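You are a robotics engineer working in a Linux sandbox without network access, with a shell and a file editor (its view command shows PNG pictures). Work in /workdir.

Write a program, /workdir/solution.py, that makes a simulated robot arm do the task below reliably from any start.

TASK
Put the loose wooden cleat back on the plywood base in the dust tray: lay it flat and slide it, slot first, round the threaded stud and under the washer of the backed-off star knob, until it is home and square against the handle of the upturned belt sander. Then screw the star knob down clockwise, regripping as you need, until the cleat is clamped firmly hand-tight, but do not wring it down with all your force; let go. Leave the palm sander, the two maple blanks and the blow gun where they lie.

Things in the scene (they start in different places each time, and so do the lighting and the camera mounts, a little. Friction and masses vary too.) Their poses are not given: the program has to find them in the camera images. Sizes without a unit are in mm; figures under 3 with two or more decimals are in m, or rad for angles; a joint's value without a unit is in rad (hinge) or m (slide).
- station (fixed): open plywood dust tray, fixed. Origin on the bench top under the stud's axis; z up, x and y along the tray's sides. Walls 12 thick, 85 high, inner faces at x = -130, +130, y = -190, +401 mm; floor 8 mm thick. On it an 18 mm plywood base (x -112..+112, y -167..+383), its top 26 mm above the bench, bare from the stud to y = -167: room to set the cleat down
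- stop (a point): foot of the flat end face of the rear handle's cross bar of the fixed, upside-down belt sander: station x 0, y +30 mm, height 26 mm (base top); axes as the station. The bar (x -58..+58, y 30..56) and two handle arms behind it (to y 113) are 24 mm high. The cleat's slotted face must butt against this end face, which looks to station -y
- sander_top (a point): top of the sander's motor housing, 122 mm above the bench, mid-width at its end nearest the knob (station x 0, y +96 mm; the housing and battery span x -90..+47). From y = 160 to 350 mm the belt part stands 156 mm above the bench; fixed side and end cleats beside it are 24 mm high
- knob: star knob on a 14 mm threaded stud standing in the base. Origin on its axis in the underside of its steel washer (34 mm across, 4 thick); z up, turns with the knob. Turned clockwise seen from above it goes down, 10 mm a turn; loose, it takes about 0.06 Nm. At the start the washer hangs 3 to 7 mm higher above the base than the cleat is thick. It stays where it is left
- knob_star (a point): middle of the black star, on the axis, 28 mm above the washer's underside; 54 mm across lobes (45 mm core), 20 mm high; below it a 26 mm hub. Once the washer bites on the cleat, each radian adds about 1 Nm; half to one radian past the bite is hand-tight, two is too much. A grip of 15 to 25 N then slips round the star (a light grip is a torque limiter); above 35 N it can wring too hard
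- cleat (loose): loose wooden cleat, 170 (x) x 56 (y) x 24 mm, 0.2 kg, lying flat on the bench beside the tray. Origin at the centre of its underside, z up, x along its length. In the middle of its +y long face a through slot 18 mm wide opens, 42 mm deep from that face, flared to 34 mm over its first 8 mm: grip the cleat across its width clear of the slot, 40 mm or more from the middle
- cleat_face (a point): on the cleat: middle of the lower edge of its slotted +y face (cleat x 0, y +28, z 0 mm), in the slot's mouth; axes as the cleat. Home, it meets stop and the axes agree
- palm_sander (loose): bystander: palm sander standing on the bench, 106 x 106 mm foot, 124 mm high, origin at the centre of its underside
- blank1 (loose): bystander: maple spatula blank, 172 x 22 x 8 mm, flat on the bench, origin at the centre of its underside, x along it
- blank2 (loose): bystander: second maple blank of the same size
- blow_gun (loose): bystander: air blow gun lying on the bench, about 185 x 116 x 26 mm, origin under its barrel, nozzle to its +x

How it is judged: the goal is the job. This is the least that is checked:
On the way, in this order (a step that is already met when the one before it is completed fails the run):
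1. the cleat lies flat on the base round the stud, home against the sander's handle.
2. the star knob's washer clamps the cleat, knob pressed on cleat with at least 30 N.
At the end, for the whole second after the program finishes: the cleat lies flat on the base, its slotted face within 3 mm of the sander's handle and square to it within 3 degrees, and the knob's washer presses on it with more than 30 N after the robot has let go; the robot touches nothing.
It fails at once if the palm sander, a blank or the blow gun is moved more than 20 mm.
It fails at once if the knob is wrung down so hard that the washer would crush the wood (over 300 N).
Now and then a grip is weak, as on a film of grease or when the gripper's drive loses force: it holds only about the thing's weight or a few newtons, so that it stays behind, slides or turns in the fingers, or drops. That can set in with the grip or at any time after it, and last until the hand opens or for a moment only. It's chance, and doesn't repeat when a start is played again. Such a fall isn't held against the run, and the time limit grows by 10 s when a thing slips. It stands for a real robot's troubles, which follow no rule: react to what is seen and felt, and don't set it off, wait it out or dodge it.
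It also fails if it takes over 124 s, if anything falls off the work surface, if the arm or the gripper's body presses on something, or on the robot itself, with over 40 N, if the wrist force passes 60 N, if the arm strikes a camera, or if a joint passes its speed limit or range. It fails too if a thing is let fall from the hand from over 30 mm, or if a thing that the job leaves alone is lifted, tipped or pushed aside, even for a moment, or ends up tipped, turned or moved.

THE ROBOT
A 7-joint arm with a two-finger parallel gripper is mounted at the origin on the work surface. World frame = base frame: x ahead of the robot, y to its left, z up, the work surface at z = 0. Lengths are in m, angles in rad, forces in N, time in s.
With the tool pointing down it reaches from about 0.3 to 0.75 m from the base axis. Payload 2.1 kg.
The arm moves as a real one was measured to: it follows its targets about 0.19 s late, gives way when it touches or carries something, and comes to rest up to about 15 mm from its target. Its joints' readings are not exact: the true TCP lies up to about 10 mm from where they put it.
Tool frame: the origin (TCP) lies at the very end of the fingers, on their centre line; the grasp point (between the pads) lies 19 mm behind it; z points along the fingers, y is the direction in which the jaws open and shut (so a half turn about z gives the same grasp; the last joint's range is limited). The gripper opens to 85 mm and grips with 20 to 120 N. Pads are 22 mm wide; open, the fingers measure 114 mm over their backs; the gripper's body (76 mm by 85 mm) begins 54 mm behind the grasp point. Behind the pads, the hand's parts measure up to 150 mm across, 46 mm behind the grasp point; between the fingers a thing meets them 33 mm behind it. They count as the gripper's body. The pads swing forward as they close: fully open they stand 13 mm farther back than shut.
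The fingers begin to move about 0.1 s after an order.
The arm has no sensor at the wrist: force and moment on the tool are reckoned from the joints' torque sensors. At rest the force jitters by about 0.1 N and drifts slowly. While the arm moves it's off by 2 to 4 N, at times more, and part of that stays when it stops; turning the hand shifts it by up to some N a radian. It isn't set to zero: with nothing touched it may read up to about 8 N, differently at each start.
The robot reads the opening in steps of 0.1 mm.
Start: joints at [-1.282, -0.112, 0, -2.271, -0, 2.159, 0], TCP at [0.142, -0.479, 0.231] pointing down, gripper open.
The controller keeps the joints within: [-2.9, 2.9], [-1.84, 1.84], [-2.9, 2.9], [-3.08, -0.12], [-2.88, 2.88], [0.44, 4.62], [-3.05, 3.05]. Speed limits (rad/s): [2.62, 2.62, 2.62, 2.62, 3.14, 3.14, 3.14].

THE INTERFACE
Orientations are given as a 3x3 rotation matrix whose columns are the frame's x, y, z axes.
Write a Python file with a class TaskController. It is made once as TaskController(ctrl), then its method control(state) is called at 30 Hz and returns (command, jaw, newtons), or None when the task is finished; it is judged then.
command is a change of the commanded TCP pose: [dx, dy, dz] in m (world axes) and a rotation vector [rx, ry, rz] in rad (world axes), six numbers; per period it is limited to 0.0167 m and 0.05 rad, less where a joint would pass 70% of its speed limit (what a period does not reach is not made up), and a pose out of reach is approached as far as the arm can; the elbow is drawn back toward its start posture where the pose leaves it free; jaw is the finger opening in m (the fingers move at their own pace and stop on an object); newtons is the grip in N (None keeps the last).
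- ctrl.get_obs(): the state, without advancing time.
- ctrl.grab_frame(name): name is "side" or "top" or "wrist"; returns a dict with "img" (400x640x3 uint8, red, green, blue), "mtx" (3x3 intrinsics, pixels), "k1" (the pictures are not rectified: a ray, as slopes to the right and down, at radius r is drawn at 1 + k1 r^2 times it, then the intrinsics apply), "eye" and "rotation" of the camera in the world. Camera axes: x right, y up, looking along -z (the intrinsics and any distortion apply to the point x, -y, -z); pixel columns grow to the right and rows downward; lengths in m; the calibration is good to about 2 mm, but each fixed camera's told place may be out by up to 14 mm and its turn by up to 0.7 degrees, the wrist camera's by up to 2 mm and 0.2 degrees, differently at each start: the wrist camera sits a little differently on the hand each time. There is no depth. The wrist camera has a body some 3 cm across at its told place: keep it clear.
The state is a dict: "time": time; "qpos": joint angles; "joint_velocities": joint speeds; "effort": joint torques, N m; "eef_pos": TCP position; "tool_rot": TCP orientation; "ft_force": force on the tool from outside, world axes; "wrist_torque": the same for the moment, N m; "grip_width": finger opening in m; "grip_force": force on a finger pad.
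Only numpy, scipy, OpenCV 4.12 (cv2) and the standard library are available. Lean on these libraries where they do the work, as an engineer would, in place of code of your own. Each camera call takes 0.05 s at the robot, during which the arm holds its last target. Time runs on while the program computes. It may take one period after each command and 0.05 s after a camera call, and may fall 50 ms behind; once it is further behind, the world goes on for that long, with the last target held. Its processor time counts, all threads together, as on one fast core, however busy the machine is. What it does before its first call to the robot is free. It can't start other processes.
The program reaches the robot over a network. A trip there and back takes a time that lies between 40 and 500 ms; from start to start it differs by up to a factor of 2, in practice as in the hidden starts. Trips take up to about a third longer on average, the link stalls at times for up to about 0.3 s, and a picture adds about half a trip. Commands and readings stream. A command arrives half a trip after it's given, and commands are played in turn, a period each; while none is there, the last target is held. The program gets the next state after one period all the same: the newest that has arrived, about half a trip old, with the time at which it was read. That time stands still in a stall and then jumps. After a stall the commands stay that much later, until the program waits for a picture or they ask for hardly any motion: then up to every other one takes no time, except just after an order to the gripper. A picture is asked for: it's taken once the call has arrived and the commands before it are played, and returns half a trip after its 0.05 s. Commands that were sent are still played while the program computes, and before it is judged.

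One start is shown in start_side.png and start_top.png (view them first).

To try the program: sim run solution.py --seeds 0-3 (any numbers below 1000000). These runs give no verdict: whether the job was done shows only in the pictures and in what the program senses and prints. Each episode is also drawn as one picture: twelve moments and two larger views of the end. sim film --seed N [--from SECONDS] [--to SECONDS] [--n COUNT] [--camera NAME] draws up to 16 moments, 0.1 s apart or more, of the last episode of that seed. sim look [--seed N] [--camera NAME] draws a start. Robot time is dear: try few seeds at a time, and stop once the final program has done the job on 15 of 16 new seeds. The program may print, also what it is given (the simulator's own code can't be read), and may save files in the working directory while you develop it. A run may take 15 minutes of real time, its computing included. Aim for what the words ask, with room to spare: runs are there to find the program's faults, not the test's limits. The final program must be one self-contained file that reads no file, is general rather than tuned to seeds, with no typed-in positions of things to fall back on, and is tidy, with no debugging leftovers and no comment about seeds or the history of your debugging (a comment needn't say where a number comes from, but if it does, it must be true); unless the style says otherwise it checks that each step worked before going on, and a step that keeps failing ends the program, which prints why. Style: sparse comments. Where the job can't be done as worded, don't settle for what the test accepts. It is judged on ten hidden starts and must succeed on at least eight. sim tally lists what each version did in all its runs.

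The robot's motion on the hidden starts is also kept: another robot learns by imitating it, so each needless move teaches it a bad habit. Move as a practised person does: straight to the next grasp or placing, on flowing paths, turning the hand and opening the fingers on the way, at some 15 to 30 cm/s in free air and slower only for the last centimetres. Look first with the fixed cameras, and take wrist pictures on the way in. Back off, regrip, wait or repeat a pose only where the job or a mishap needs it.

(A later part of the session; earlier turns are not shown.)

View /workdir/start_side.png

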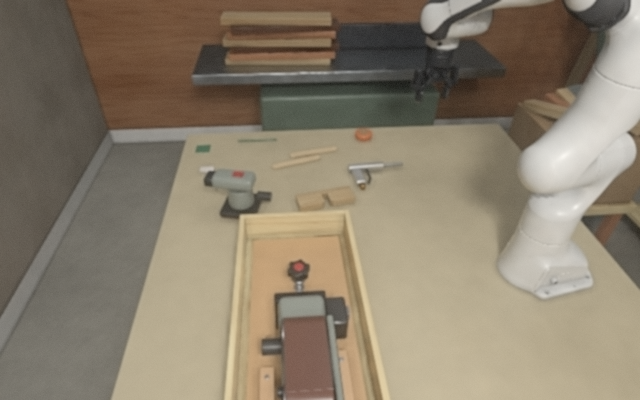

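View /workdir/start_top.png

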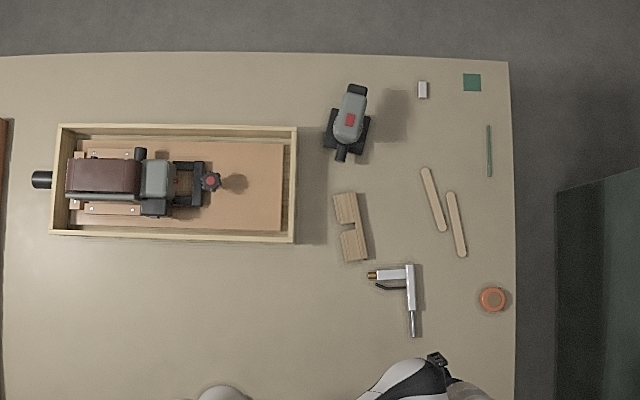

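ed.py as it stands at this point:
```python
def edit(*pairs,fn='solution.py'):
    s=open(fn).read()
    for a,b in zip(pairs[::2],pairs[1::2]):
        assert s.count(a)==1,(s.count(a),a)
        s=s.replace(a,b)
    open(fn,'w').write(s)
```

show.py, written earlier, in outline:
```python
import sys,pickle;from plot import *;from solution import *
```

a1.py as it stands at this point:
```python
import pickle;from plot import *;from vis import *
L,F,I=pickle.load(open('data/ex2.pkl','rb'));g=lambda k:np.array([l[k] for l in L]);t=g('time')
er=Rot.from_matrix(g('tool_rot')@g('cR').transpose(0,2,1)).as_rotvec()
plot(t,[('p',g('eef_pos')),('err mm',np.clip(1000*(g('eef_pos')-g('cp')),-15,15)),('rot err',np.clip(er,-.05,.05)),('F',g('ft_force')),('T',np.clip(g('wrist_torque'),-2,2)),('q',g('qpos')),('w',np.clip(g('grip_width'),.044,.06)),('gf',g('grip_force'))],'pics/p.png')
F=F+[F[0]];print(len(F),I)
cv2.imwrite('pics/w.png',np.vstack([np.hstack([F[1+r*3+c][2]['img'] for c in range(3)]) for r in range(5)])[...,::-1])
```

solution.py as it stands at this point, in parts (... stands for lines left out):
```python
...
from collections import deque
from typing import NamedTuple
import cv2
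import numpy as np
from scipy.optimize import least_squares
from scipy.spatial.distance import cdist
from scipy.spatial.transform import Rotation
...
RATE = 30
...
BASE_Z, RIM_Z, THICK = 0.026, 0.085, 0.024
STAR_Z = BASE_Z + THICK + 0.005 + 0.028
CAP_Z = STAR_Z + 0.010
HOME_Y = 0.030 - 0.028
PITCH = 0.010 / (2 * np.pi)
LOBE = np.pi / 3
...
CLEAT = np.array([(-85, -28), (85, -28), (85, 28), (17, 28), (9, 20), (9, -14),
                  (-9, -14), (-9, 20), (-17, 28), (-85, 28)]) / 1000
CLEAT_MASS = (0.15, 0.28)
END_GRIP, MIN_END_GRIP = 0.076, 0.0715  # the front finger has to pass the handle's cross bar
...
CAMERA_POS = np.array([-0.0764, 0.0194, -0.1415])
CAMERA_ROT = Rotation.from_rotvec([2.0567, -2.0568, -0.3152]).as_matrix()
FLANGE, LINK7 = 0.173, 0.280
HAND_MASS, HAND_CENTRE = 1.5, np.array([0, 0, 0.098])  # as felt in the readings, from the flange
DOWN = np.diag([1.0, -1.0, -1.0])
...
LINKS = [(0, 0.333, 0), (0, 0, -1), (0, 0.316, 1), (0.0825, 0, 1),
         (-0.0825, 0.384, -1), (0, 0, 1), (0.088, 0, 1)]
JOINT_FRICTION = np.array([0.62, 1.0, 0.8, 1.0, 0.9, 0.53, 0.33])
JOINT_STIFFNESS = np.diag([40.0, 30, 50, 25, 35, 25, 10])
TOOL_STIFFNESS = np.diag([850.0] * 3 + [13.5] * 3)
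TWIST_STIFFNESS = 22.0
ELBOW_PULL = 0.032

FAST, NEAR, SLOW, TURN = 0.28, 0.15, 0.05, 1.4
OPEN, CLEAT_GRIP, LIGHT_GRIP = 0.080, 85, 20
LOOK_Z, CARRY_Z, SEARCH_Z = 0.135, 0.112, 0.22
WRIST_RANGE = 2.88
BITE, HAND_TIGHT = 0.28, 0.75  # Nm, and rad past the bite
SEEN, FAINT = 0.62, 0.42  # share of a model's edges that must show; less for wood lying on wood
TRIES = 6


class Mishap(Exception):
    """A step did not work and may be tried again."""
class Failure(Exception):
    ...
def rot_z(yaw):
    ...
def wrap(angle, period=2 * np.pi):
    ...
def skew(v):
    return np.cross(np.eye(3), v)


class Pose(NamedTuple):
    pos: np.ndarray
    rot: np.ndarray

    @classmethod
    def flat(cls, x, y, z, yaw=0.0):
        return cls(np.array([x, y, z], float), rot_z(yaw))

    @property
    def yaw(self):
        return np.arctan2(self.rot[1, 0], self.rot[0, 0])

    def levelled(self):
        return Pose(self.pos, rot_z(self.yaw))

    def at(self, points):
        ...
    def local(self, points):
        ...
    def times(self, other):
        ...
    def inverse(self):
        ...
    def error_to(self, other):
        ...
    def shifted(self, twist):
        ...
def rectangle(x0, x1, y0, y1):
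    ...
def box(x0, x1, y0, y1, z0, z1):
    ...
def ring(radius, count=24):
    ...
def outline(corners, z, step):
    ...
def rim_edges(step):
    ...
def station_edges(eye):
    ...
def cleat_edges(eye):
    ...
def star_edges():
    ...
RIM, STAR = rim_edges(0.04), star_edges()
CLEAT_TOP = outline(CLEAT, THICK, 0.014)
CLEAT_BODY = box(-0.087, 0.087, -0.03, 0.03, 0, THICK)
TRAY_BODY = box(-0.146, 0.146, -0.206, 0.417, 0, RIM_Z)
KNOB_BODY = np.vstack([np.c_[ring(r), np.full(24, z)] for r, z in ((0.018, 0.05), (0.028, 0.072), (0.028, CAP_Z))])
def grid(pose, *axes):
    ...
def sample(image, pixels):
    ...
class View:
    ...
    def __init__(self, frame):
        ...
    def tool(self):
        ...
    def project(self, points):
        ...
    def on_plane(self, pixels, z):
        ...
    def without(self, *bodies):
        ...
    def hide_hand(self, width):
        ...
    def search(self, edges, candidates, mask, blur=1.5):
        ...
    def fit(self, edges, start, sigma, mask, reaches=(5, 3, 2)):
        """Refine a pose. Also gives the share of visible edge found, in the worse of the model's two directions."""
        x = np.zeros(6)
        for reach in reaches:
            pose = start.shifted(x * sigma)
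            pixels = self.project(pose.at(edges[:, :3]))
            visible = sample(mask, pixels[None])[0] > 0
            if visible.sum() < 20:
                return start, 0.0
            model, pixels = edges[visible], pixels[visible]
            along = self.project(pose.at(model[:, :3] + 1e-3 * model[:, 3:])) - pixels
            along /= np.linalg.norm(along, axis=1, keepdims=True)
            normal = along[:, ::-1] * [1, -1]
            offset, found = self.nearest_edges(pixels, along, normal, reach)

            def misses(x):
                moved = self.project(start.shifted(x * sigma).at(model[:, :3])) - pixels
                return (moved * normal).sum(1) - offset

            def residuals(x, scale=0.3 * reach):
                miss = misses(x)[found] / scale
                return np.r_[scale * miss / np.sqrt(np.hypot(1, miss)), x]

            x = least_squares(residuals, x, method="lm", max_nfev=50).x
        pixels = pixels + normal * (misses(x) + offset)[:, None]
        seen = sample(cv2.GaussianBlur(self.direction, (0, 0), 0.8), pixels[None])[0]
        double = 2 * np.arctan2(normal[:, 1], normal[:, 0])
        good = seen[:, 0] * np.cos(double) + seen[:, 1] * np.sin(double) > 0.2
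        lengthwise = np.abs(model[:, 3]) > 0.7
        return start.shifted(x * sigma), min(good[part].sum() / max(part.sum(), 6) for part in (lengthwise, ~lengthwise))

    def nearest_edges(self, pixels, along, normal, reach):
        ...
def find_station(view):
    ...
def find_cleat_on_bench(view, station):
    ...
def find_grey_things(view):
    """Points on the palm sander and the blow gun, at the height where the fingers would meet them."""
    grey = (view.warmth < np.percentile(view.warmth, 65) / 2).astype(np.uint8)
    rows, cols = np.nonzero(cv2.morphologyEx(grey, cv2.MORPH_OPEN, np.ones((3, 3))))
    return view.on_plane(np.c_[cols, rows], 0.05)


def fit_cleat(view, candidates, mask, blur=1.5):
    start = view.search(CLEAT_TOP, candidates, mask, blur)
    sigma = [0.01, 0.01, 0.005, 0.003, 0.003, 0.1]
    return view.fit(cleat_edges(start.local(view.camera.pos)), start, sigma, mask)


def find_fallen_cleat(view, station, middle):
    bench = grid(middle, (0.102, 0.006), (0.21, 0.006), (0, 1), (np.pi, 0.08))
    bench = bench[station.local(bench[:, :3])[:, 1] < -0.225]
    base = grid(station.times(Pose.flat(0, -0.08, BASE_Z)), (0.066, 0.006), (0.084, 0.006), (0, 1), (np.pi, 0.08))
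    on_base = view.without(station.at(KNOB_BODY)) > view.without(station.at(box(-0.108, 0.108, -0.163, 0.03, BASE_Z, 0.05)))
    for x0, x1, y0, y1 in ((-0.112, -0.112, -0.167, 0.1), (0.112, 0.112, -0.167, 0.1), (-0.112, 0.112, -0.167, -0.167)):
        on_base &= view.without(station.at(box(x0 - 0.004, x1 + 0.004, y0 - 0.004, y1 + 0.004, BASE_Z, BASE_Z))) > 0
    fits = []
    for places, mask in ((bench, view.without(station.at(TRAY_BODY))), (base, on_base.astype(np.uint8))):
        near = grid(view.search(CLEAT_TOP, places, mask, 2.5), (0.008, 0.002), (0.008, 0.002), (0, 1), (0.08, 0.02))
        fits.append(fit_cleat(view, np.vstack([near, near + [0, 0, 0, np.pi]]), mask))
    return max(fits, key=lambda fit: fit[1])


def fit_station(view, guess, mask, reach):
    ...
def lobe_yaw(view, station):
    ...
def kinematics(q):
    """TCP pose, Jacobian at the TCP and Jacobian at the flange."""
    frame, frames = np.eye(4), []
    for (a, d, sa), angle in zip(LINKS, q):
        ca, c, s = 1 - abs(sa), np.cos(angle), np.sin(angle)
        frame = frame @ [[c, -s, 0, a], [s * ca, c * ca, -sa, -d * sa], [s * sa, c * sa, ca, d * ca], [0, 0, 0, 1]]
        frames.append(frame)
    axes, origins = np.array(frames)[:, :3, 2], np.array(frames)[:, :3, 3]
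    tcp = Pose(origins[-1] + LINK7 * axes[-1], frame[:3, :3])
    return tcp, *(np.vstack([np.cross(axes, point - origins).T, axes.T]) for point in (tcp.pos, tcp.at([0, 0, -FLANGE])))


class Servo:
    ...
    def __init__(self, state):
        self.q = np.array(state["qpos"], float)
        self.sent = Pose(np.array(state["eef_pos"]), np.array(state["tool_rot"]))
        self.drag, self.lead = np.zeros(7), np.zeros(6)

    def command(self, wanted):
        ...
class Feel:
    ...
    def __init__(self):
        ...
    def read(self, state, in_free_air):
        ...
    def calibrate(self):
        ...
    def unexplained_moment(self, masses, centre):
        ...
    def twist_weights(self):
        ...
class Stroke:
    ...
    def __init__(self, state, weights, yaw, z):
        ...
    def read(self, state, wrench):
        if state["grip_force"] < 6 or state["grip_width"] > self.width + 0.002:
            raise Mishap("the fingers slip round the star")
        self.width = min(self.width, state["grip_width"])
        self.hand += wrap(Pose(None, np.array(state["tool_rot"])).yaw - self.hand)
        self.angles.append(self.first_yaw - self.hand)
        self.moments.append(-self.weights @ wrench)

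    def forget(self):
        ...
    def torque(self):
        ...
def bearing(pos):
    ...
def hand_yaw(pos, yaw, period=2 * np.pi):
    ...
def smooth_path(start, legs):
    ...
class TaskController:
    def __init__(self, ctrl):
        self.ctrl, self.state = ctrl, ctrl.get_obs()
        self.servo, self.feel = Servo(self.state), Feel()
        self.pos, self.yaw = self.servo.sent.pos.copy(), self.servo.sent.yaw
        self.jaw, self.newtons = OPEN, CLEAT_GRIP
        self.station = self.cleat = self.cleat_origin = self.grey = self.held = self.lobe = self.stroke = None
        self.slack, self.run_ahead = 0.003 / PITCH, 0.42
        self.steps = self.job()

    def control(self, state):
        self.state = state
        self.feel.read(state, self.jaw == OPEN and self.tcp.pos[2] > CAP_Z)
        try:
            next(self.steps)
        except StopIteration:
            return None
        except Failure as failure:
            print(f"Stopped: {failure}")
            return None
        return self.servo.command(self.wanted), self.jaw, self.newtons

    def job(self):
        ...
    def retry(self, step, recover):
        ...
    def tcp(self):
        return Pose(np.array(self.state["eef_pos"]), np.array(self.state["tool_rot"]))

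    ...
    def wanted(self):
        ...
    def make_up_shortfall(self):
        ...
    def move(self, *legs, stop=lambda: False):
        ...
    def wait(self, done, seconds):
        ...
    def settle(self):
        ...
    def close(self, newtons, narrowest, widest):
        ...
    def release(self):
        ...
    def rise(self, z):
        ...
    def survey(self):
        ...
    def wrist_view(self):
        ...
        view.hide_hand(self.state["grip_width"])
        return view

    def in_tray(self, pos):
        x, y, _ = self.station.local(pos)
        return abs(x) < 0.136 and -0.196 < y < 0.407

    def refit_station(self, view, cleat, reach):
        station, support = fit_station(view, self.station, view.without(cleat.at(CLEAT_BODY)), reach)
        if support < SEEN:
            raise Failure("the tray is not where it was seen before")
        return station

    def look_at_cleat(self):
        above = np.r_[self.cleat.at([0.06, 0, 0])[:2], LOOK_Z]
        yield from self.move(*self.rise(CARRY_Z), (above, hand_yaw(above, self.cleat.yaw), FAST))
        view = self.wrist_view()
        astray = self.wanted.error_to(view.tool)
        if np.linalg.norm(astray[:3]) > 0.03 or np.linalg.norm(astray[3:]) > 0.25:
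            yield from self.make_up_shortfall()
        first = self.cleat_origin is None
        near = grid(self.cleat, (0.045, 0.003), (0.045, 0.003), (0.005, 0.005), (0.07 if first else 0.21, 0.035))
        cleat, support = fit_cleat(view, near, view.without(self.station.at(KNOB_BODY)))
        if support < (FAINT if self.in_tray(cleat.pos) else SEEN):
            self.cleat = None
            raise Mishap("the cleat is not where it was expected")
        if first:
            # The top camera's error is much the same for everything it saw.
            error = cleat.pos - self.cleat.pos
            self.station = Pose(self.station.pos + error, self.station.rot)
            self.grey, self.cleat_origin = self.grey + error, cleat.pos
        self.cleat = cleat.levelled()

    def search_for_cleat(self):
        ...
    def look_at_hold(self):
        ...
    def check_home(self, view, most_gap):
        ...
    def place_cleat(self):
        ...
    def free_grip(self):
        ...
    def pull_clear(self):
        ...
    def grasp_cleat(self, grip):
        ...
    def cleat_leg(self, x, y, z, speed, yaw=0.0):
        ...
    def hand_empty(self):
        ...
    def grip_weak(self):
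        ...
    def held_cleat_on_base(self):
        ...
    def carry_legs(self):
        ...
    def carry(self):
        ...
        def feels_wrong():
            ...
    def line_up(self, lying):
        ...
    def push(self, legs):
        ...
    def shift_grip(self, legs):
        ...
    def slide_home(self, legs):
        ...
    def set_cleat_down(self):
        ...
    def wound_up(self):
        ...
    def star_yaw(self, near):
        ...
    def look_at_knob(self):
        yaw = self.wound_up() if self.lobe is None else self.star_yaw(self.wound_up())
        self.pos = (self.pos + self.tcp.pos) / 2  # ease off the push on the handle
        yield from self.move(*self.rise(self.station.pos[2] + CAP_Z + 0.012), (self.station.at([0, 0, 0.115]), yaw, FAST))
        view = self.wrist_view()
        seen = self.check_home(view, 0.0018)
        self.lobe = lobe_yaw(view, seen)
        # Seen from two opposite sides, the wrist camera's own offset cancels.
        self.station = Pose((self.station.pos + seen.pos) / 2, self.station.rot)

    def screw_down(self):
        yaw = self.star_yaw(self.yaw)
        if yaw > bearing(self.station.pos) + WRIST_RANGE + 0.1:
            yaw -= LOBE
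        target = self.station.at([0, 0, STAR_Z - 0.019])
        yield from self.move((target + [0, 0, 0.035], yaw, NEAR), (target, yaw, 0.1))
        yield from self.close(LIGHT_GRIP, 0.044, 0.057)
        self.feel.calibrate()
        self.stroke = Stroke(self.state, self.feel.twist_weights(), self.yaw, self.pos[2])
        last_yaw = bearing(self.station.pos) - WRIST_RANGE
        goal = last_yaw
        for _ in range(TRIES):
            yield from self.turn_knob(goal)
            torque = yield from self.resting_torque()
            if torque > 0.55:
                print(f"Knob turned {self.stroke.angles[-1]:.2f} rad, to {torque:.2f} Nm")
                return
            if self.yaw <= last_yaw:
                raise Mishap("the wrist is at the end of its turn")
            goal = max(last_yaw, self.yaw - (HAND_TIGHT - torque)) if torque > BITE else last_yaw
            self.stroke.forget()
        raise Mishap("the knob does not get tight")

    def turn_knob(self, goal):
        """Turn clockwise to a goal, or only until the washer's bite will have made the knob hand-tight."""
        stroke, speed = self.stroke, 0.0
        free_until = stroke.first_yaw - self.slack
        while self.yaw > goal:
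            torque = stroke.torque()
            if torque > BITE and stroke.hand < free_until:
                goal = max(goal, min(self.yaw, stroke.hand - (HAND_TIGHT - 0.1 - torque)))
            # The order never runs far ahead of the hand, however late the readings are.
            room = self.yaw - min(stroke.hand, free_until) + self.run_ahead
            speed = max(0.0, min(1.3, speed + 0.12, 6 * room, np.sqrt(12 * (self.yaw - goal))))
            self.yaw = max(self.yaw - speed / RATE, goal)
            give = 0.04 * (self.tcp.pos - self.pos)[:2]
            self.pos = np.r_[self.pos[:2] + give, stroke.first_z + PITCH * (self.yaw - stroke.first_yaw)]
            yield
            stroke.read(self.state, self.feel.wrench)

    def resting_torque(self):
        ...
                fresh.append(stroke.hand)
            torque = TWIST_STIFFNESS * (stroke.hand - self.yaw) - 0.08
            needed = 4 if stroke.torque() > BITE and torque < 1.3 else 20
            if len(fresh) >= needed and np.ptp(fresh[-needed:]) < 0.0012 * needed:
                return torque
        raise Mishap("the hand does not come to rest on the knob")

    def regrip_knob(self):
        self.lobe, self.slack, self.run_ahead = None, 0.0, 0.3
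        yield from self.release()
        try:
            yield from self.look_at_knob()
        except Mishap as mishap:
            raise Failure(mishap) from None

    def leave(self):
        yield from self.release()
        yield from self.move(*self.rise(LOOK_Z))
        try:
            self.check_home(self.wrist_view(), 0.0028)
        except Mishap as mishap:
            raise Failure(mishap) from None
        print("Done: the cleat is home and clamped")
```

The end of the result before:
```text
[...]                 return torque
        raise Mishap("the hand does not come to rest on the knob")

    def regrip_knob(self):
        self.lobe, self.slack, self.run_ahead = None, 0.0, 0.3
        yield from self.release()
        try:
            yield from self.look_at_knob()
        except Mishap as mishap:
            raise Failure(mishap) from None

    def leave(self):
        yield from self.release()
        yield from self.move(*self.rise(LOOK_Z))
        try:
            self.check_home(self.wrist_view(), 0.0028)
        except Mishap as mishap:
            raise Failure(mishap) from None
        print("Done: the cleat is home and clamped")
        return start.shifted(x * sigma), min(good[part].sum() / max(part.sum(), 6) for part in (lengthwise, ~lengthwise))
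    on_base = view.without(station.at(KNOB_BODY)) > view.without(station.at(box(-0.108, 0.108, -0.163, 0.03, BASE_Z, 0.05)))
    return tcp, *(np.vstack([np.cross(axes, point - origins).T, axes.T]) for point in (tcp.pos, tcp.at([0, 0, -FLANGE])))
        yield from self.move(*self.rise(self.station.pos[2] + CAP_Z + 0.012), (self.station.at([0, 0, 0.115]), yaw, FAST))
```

```bash
cd /workdir; python3 - <<'E'
from ed import edit
s=open('solution.py').read()
def between(a,b,new):
    global s
    i=s.index(a);j=s.index(b,i);s=s[:i]+new+s[j:]
between('def find_fallen_cleat','    fits = []','''def find_fallen_cleat(view, station, middle):
    """The better of the best fits on the bench and on the base, each with the station's own edges masked."""
    bench = grid(middle, (0.102, 0.006), (0.21, 0.006), (0, 1), (np.pi, 0.08))
    bench = bench[station.local(bench[:, :3])[:, 1] < -0.225]
    base = grid(station.times(Pose.flat(0, -0.08, BASE_Z)), (0.066, 0.006), (0.084, 0.006), (0, 1), (np.pi, 0.08))
    borders = [box(*sides, BASE_Z, BASE_Z) for sides in
               ((-0.116, -0.108, -0.171, 0.1), (0.108, 0.116, -0.171, 0.1), (-0.116, 0.116, -0.171, -0.163))]
    on_base = view.without(*(station.at(body) for body in (KNOB_BODY, *borders)))
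    on_base[view.without(station.at(box(-0.108, 0.108, -0.163, 0.03, BASE_Z, BASE_Z + THICK))) > 0] = 0
''')
between('    def screw_down','    def turn_knob','''    def screw_down(self):
        yield from self.grasp_knob()
        torque = yield from self.tighten()
        loaded = self.state["wrist_torque"][2]
        yield from self.release()
        relief = loaded - self.state["wrist_torque"][2]
        if relief < BITE:
            raise Mishap(f"letting go of the knob relieved only {relief:.2f} Nm")
        print(f"Knob turned {self.stroke.angles[-1]:.2f} rad to {torque:.2f} Nm ({relief:.2f} Nm on letting go)")

    def grasp_knob(self):
        yaw = self.star_yaw(self.yaw)
        if yaw > bearing(self.station.pos) + WRIST_RANGE + 0.1:
            yaw -= LOBE
        target = self.station.at([0, 0, STAR_Z - 0.019])
        yield from self.move((target + [0, 0, 0.035], yaw, NEAR), (target, yaw, 0.1))
        yield from self.close(LIGHT_GRIP, 0.044, 0.057)

    def tighten(self):
        self.feel.calibrate()
        self.stroke = Stroke(self.state, self.feel.twist_weights(), self.yaw, self.pos[2])
        goal = last_yaw = bearing(self.station.pos) - WRIST_RANGE
        for _ in range(TRIES):
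            yield from self.turn_knob(goal)
            torque = yield from self.resting_torque()
            if torque > TIGHT_ENOUGH:
                return torque
            if self.yaw <= last_yaw:
                raise Mishap("the wrist is at the end of its turn")
            goal = max(last_yaw, self.yaw - (HAND_TIGHT - torque)) if torque > BITE else last_yaw
            self.stroke.forget()
        raise Mishap("the knob does not get tight")

''')
between('    def refit_station','    def look_at_cleat','''    def refit_station(self, view, cleat, reach):
        mask = view.without(cleat.at(CLEAT_BODY))
        fits = [fit_station(view, self.station, mask, reach)]
        if fits[0][1] < SEEN:
            fits.append(fit_station(view, self.station, mask, 0.03))
        station, support = max(fits, key=lambda fit: fit[1])
        if support < FAINT:
            raise Failure("the tray is not where it was seen before")
        return station

''')
between('    def regrip_knob','        print("Done','''    def regrip_knob(self):
        self.lobe, self.slack, self.run_ahead = None, 0.0, 0.3
        yield from self.release()
        yield from self.look_at_knob()

    def leave(self):
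        yield from self.move(*self.rise(LOOK_Z))
        lying = self.check_home(self.wrist_view(), 0.0028).inverse().times(self.cleat)
''')
open('solution.py','w').write(s)
edit('on_base.astype(np.uint8)','on_base',
'except Failure as failure:','except (Failure, Mishap) as failure:',
'print("Done: the cleat is home and clamped")','print(f"Done: cleat clamped, gap {1000 * (HOME_Y - lying.pos[1]):.1f} mm, {np.degrees(lying.yaw):.1f} deg")',
'BITE, HAND_TIGHT = 0.28, 0.75  # Nm, and rad past the bite','BITE, TIGHT_ENOUGH, HAND_TIGHT = 0.28, 0.55, 0.75  # Nm; each radian past the bite adds about 1 Nm',
'(0.045, 0.003), (0.045, 0.003)','(0.051, 0.003), (0.051, 0.003)',
'''        return start.shifted(x * sigma), min(good[part].sum() / max(part.sum(), 6) for part in (lengthwise, ~lengthwise))''',
'''        support = min(good[part].sum() / max(part.sum(), 6) for part in (lengthwise, ~lengthwise))
        return start.shifted(x * sigma), support''',
'''    return tcp, *(np.vstack([np.cross(axes, point - origins).T, axes.T]) for point in (tcp.pos, tcp.at([0, 0, -FLANGE])))''',
'''    jacobian = lambda point: np.vstack([np.cross(axes, point - origins).T, axes.T])
    return tcp, jacobian(tcp.pos), jacobian(tcp.at([0, 0, -FLANGE]))''',
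'''        yield from self.move(*self.rise(self.station.pos[2] + CAP_Z + 0.012), (self.station.at([0, 0, 0.115]), yaw, FAST))''',
'''        above = self.station.at([0, 0, 0.115])
        yield from self.move(*self.rise(above[2] - 0.01), (above, yaw, FAST))''',
'''        self.hand += wrap(Pose(None, np.array(state["tool_rot"])).yaw - self.hand)''','''        self.hand += wrap(Pose.of_tool(state).yaw - self.hand)''',
'''    @property
    def yaw(self):''','''    @classmethod
    def of_tool(cls, state):
        return cls(np.array(state["eef_pos"]), np.array(state["tool_rot"]))

    @property
    def yaw(self):''',
'self.sent = Pose(np.array(state["eef_pos"]), np.array(state["tool_rot"]))','self.sent = Pose.of_tool(state)',
'return Pose(np.array(self.state["eef_pos"]), np.array(self.state["tool_rot"]))','return Pose.of_tool(self.state)',
'self.slack, self.run_ahead = 0.003 / PITCH, 0.42','self.slack, self.run_ahead = 0.003 / PITCH, 0.42  # rad sure to be free; rad the order may lead the hand',
'def fit_cleat(view, candidates, mask, blur=1.5):\n    start = view.search(CLEAT_TOP, candidates, mask, blur)','def fit_cleat(view, candidates, mask):\n    start = view.search(CLEAT_TOP, candidates, mask)')
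E
cat > grab2.py <<'E'
import pickle,os
class TaskController:
    def __init__(s, c):
        f=c.grab_frame('top');pickle.dump(f,open('/workdir/data/t%d.pkl'%int(f['img'].sum()),'wb'))
    def control(s,st): return None
E
sim run grab2.py --seeds 100-129 | tail -1
cat > t7.py <<'E'
from show import *
import glob
fr=[pickle.load(open(f,'rb')) for f in glob.glob('data/t*.pkl')]+[pickle.load(open(f,'rb'))['top'] for f in glob.glob('data/s*.pkl')];ims=[]
for f in fr:
    v=View(f);c=object.__new__(TaskController);c.station,q=find_station(v);c.cleat=find_cleat_on_bench(v,c.station);c.grey=find_grey_things(v)
    g=c.cleat.local(c.grey);g=g[(abs(g[:,1])<.062)&(g[:,0]>0)]
    print(round(q,2),np.round([c.station.yaw,c.cleat.yaw],2),c.cleat.pos[:2],c.free_grip(),g[:,0].min().round(3),np.percentile(v.warmth,65).round(2),end=' || ' if len(ims)%2==0 else '\n')
    im=f['img'][...,::-1].copy();u=v.project(c.grey).round().astype(int).clip(0,[639,399]);im[u[:,1],u[:,0],0]=255
    cv2.polylines(im,[v.project(c.cleat.at(np.c_[CLEAT,np.full(10,THICK)])).round().astype('i4')],True,(0,255,0));ims.append(im[60:320,230:500])
cv2.imwrite('pics/w.png',np.vstack([np.hstack(ims[i:i+7]) for i in range(0,42,7)]))
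for k in range(26):
    L,F,fits,S=load(k);v=View(F[0][2]);s,_=find_station(v);c=find_cleat_on_bench(v,s);e=fits[1][2]-c.pos;print((1000*e).round(),(1000*(S.pos-s.pos-e)).round(),round(S.yaw-s.yaw,3),end='; ')
E
python3 t7.py
```

View /workdir/pics/w.png

```text
30 run
0.73 [0.1  0.49] [ 0.501 -0.402] 0.076 0.17 0.19 || 1.0 [0.18 0.4 ] [ 0.525 -0.396] 0.076 0.159 0.19
1.0 [ 0.17 -0.12] [ 0.517 -0.305] 0.076 0.117 0.17 || 1.0 [-0.12  0.42] [ 0.502 -0.393] 0.076 0.161 0.2
0.98 [-0.06  0.01] [ 0.506 -0.396] 0.076 0.18 0.18 || 1.0 [-0.07 -0.11] [ 0.496 -0.352] 0.076 0.201 0.19
1.0 [ 0.03 -0.11] [ 0.495 -0.316] 0.076 0.128 0.19 || 0.9 [-0.14 -0.48] [ 0.519 -0.382] 0.076 0.301 0.17
1.0 [-0.12 -0.21] [ 0.488 -0.29 ] 0.076 0.176 0.18 || 1.0 [0.   0.21] [ 0.459 -0.296] 0.076 0.163 0.18
0.92 [0.08 0.01] [ 0.499 -0.337] 0.076 0.125 0.19 || 1.0 [-0.02 -0.31] [ 0.537 -0.39 ] 0.076 0.294 0.17
0.96 [0.16 0.31] [ 0.493 -0.321] 0.076 0.157 0.19 || 0.88 [ 0.07 -0.14] [ 0.509 -0.348] 0.076 0.137 0.18
0.97 [-0.13  0.38] [ 0.464 -0.309] 0.076 0.166 0.18 || 1.0 [-0.01  0.04] [ 0.508 -0.356] 0.076 0.168 0.18
0.88 [-0.18  0.4 ] [ 0.533 -0.349] 0.076 0.126 0.19 || 1.0 [-0.06  0.39] [ 0.484 -0.398] 0.076 0.188 0.17
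1.0 [-0.08  0.07] [ 0.53  -0.335] 0.076 0.127 0.19 || 1.0 [0.15 0.17] [ 0.53  -0.364] 0.076 0.131 0.19
1.0 [0.09 0.08] [ 0.538 -0.289] 0.076 0.124 0.18 || 0.92 [ 0.04 -0.33] [ 0.511 -0.274] 0.076 0.145 0.17
0.98 [0.12 0.5 ] [ 0.496 -0.401] 0.076 0.18 0.19 || 1.0 [-0.14 -0.07] [ 0.481 -0.301] 0.076 0.16 0.18
1.0 [0.17 0.05] [ 0.496 -0.314] 0.076 0.168 0.18 || 1.0 [-0.19 -0.23] [ 0.473 -0.327] 0.076 0.18 0.19
1.0 [0.05 0.45] [ 0.522 -0.402] 0.076 0.143 0.18 || 0.88 [ 0.13 -0.09] [ 0.461 -0.384] 0.076 0.2 0.18
1.0 [ 0.04 -0.13] [ 0.488 -0.292] 0.076 0.146 0.19 || 1.0 [-0.12 -0.42] [ 0.51  -0.344] 0.076 0.12 0.18
1.0 [-0.18 -0.34] [ 0.499 -0.35 ] 0.076 0.325 0.18 || 1.0 [-0.1   0.32] [ 0.487 -0.297] 0.076 0.149 0.17
1.0 [-0.2   0.24] [ 0.534 -0.289] 0.076 0.125 0.18 || 0.96 [ 0.18 -0.08] [ 0.478 -0.33 ] 0.076 0.165 0.18
1.0 [ 0.11 -0.13] [ 0.532 -0.359] 0.076 0.111 0.19 || 1.0 [-0.18 -0.35] [ 0.461 -0.288] 0.076 0.17 0.19
0.96 [0.11 0.42] [ 0.533 -0.283] 0.076 0.12 0.19 || 1.0 [-0.04 -0.16] [ 0.536 -0.327] 0.062 0.101 0.18
1.0 [-0.1  -0.46] [ 0.468 -0.352] 0.076 0.365 0.17 || 1.0 [-0.15  0.34] [ 0.502 -0.379] 0.076 0.177 0.18
0.83 [ 0.03 -0.33] [ 0.474 -0.358] 0.076 0.187 0.18 || 1.0 [-0.16 -0.45] [ 0.523 -0.309] 0.076 0.155 0.18
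[-5. -9.  4.] [-0.  2. -3.] -0.005; [ 14. -30.   5.] [ 5.  6. -2.] -0.011; [ 13. -14.   7.] [ 1.  8. -3.] -0.0; [-0.  0.  4.] [4. 3. 0.] -0.008; [  2. -10.   7.] [ 3.  6. -1.] -0.007; [ -9. -12.  -2.] [ 2.  3. -0.] -0.012; [ 4. -7.  6.] [ 6.  2. -3.] -0.018; [ 6. -6.  7.] [ 6.  3. -1.] -0.02; [  1. -20.   4.] [ 3.  5. -1.] -0.002; [ -8. -17.   1.] [ 2.  1. -2.] -0.012; [  4. -21.   6.] [0. 0. 0.] 0.0; [  2. -18.   3.] [0. 0. 0.] 0.0; [11.  1.  8.] [ 1.  2. -1.] 0.0; [ 16. -22.   7.] [ 5.  3. -3.] -0.011; [  0. -16.   8.] [ 2.  6. -1.] -0.014; [  4. -21.   6.] [ 6.  2. -2.] -0.02; [  2. -18.   4.] [ 4.  5. -2.] -0.028; [ -7. -24.   6.] [ 6.  6. -1.] -0.02; [4. 4. 4.] [0. 0. 0.] 0.0; [ -8. -20.   0.] [ 1.  0. -1.] 0.0; [4. 4. 4.] [ 6.  1. -2.] -0.012; [ 8. -5.  2.] [ 1.  2. -1.] -0.004; [ 4. -0.  5.] [-1.  4. -1.] -0.006; [4. 4. 4.] [ 6.  1. -1.] -0.01; [ 10. -27.   5.] [0. 0. 0.] 0.0; [ 10. -27.   5.] [10.  5. -2.] -0.018;
```

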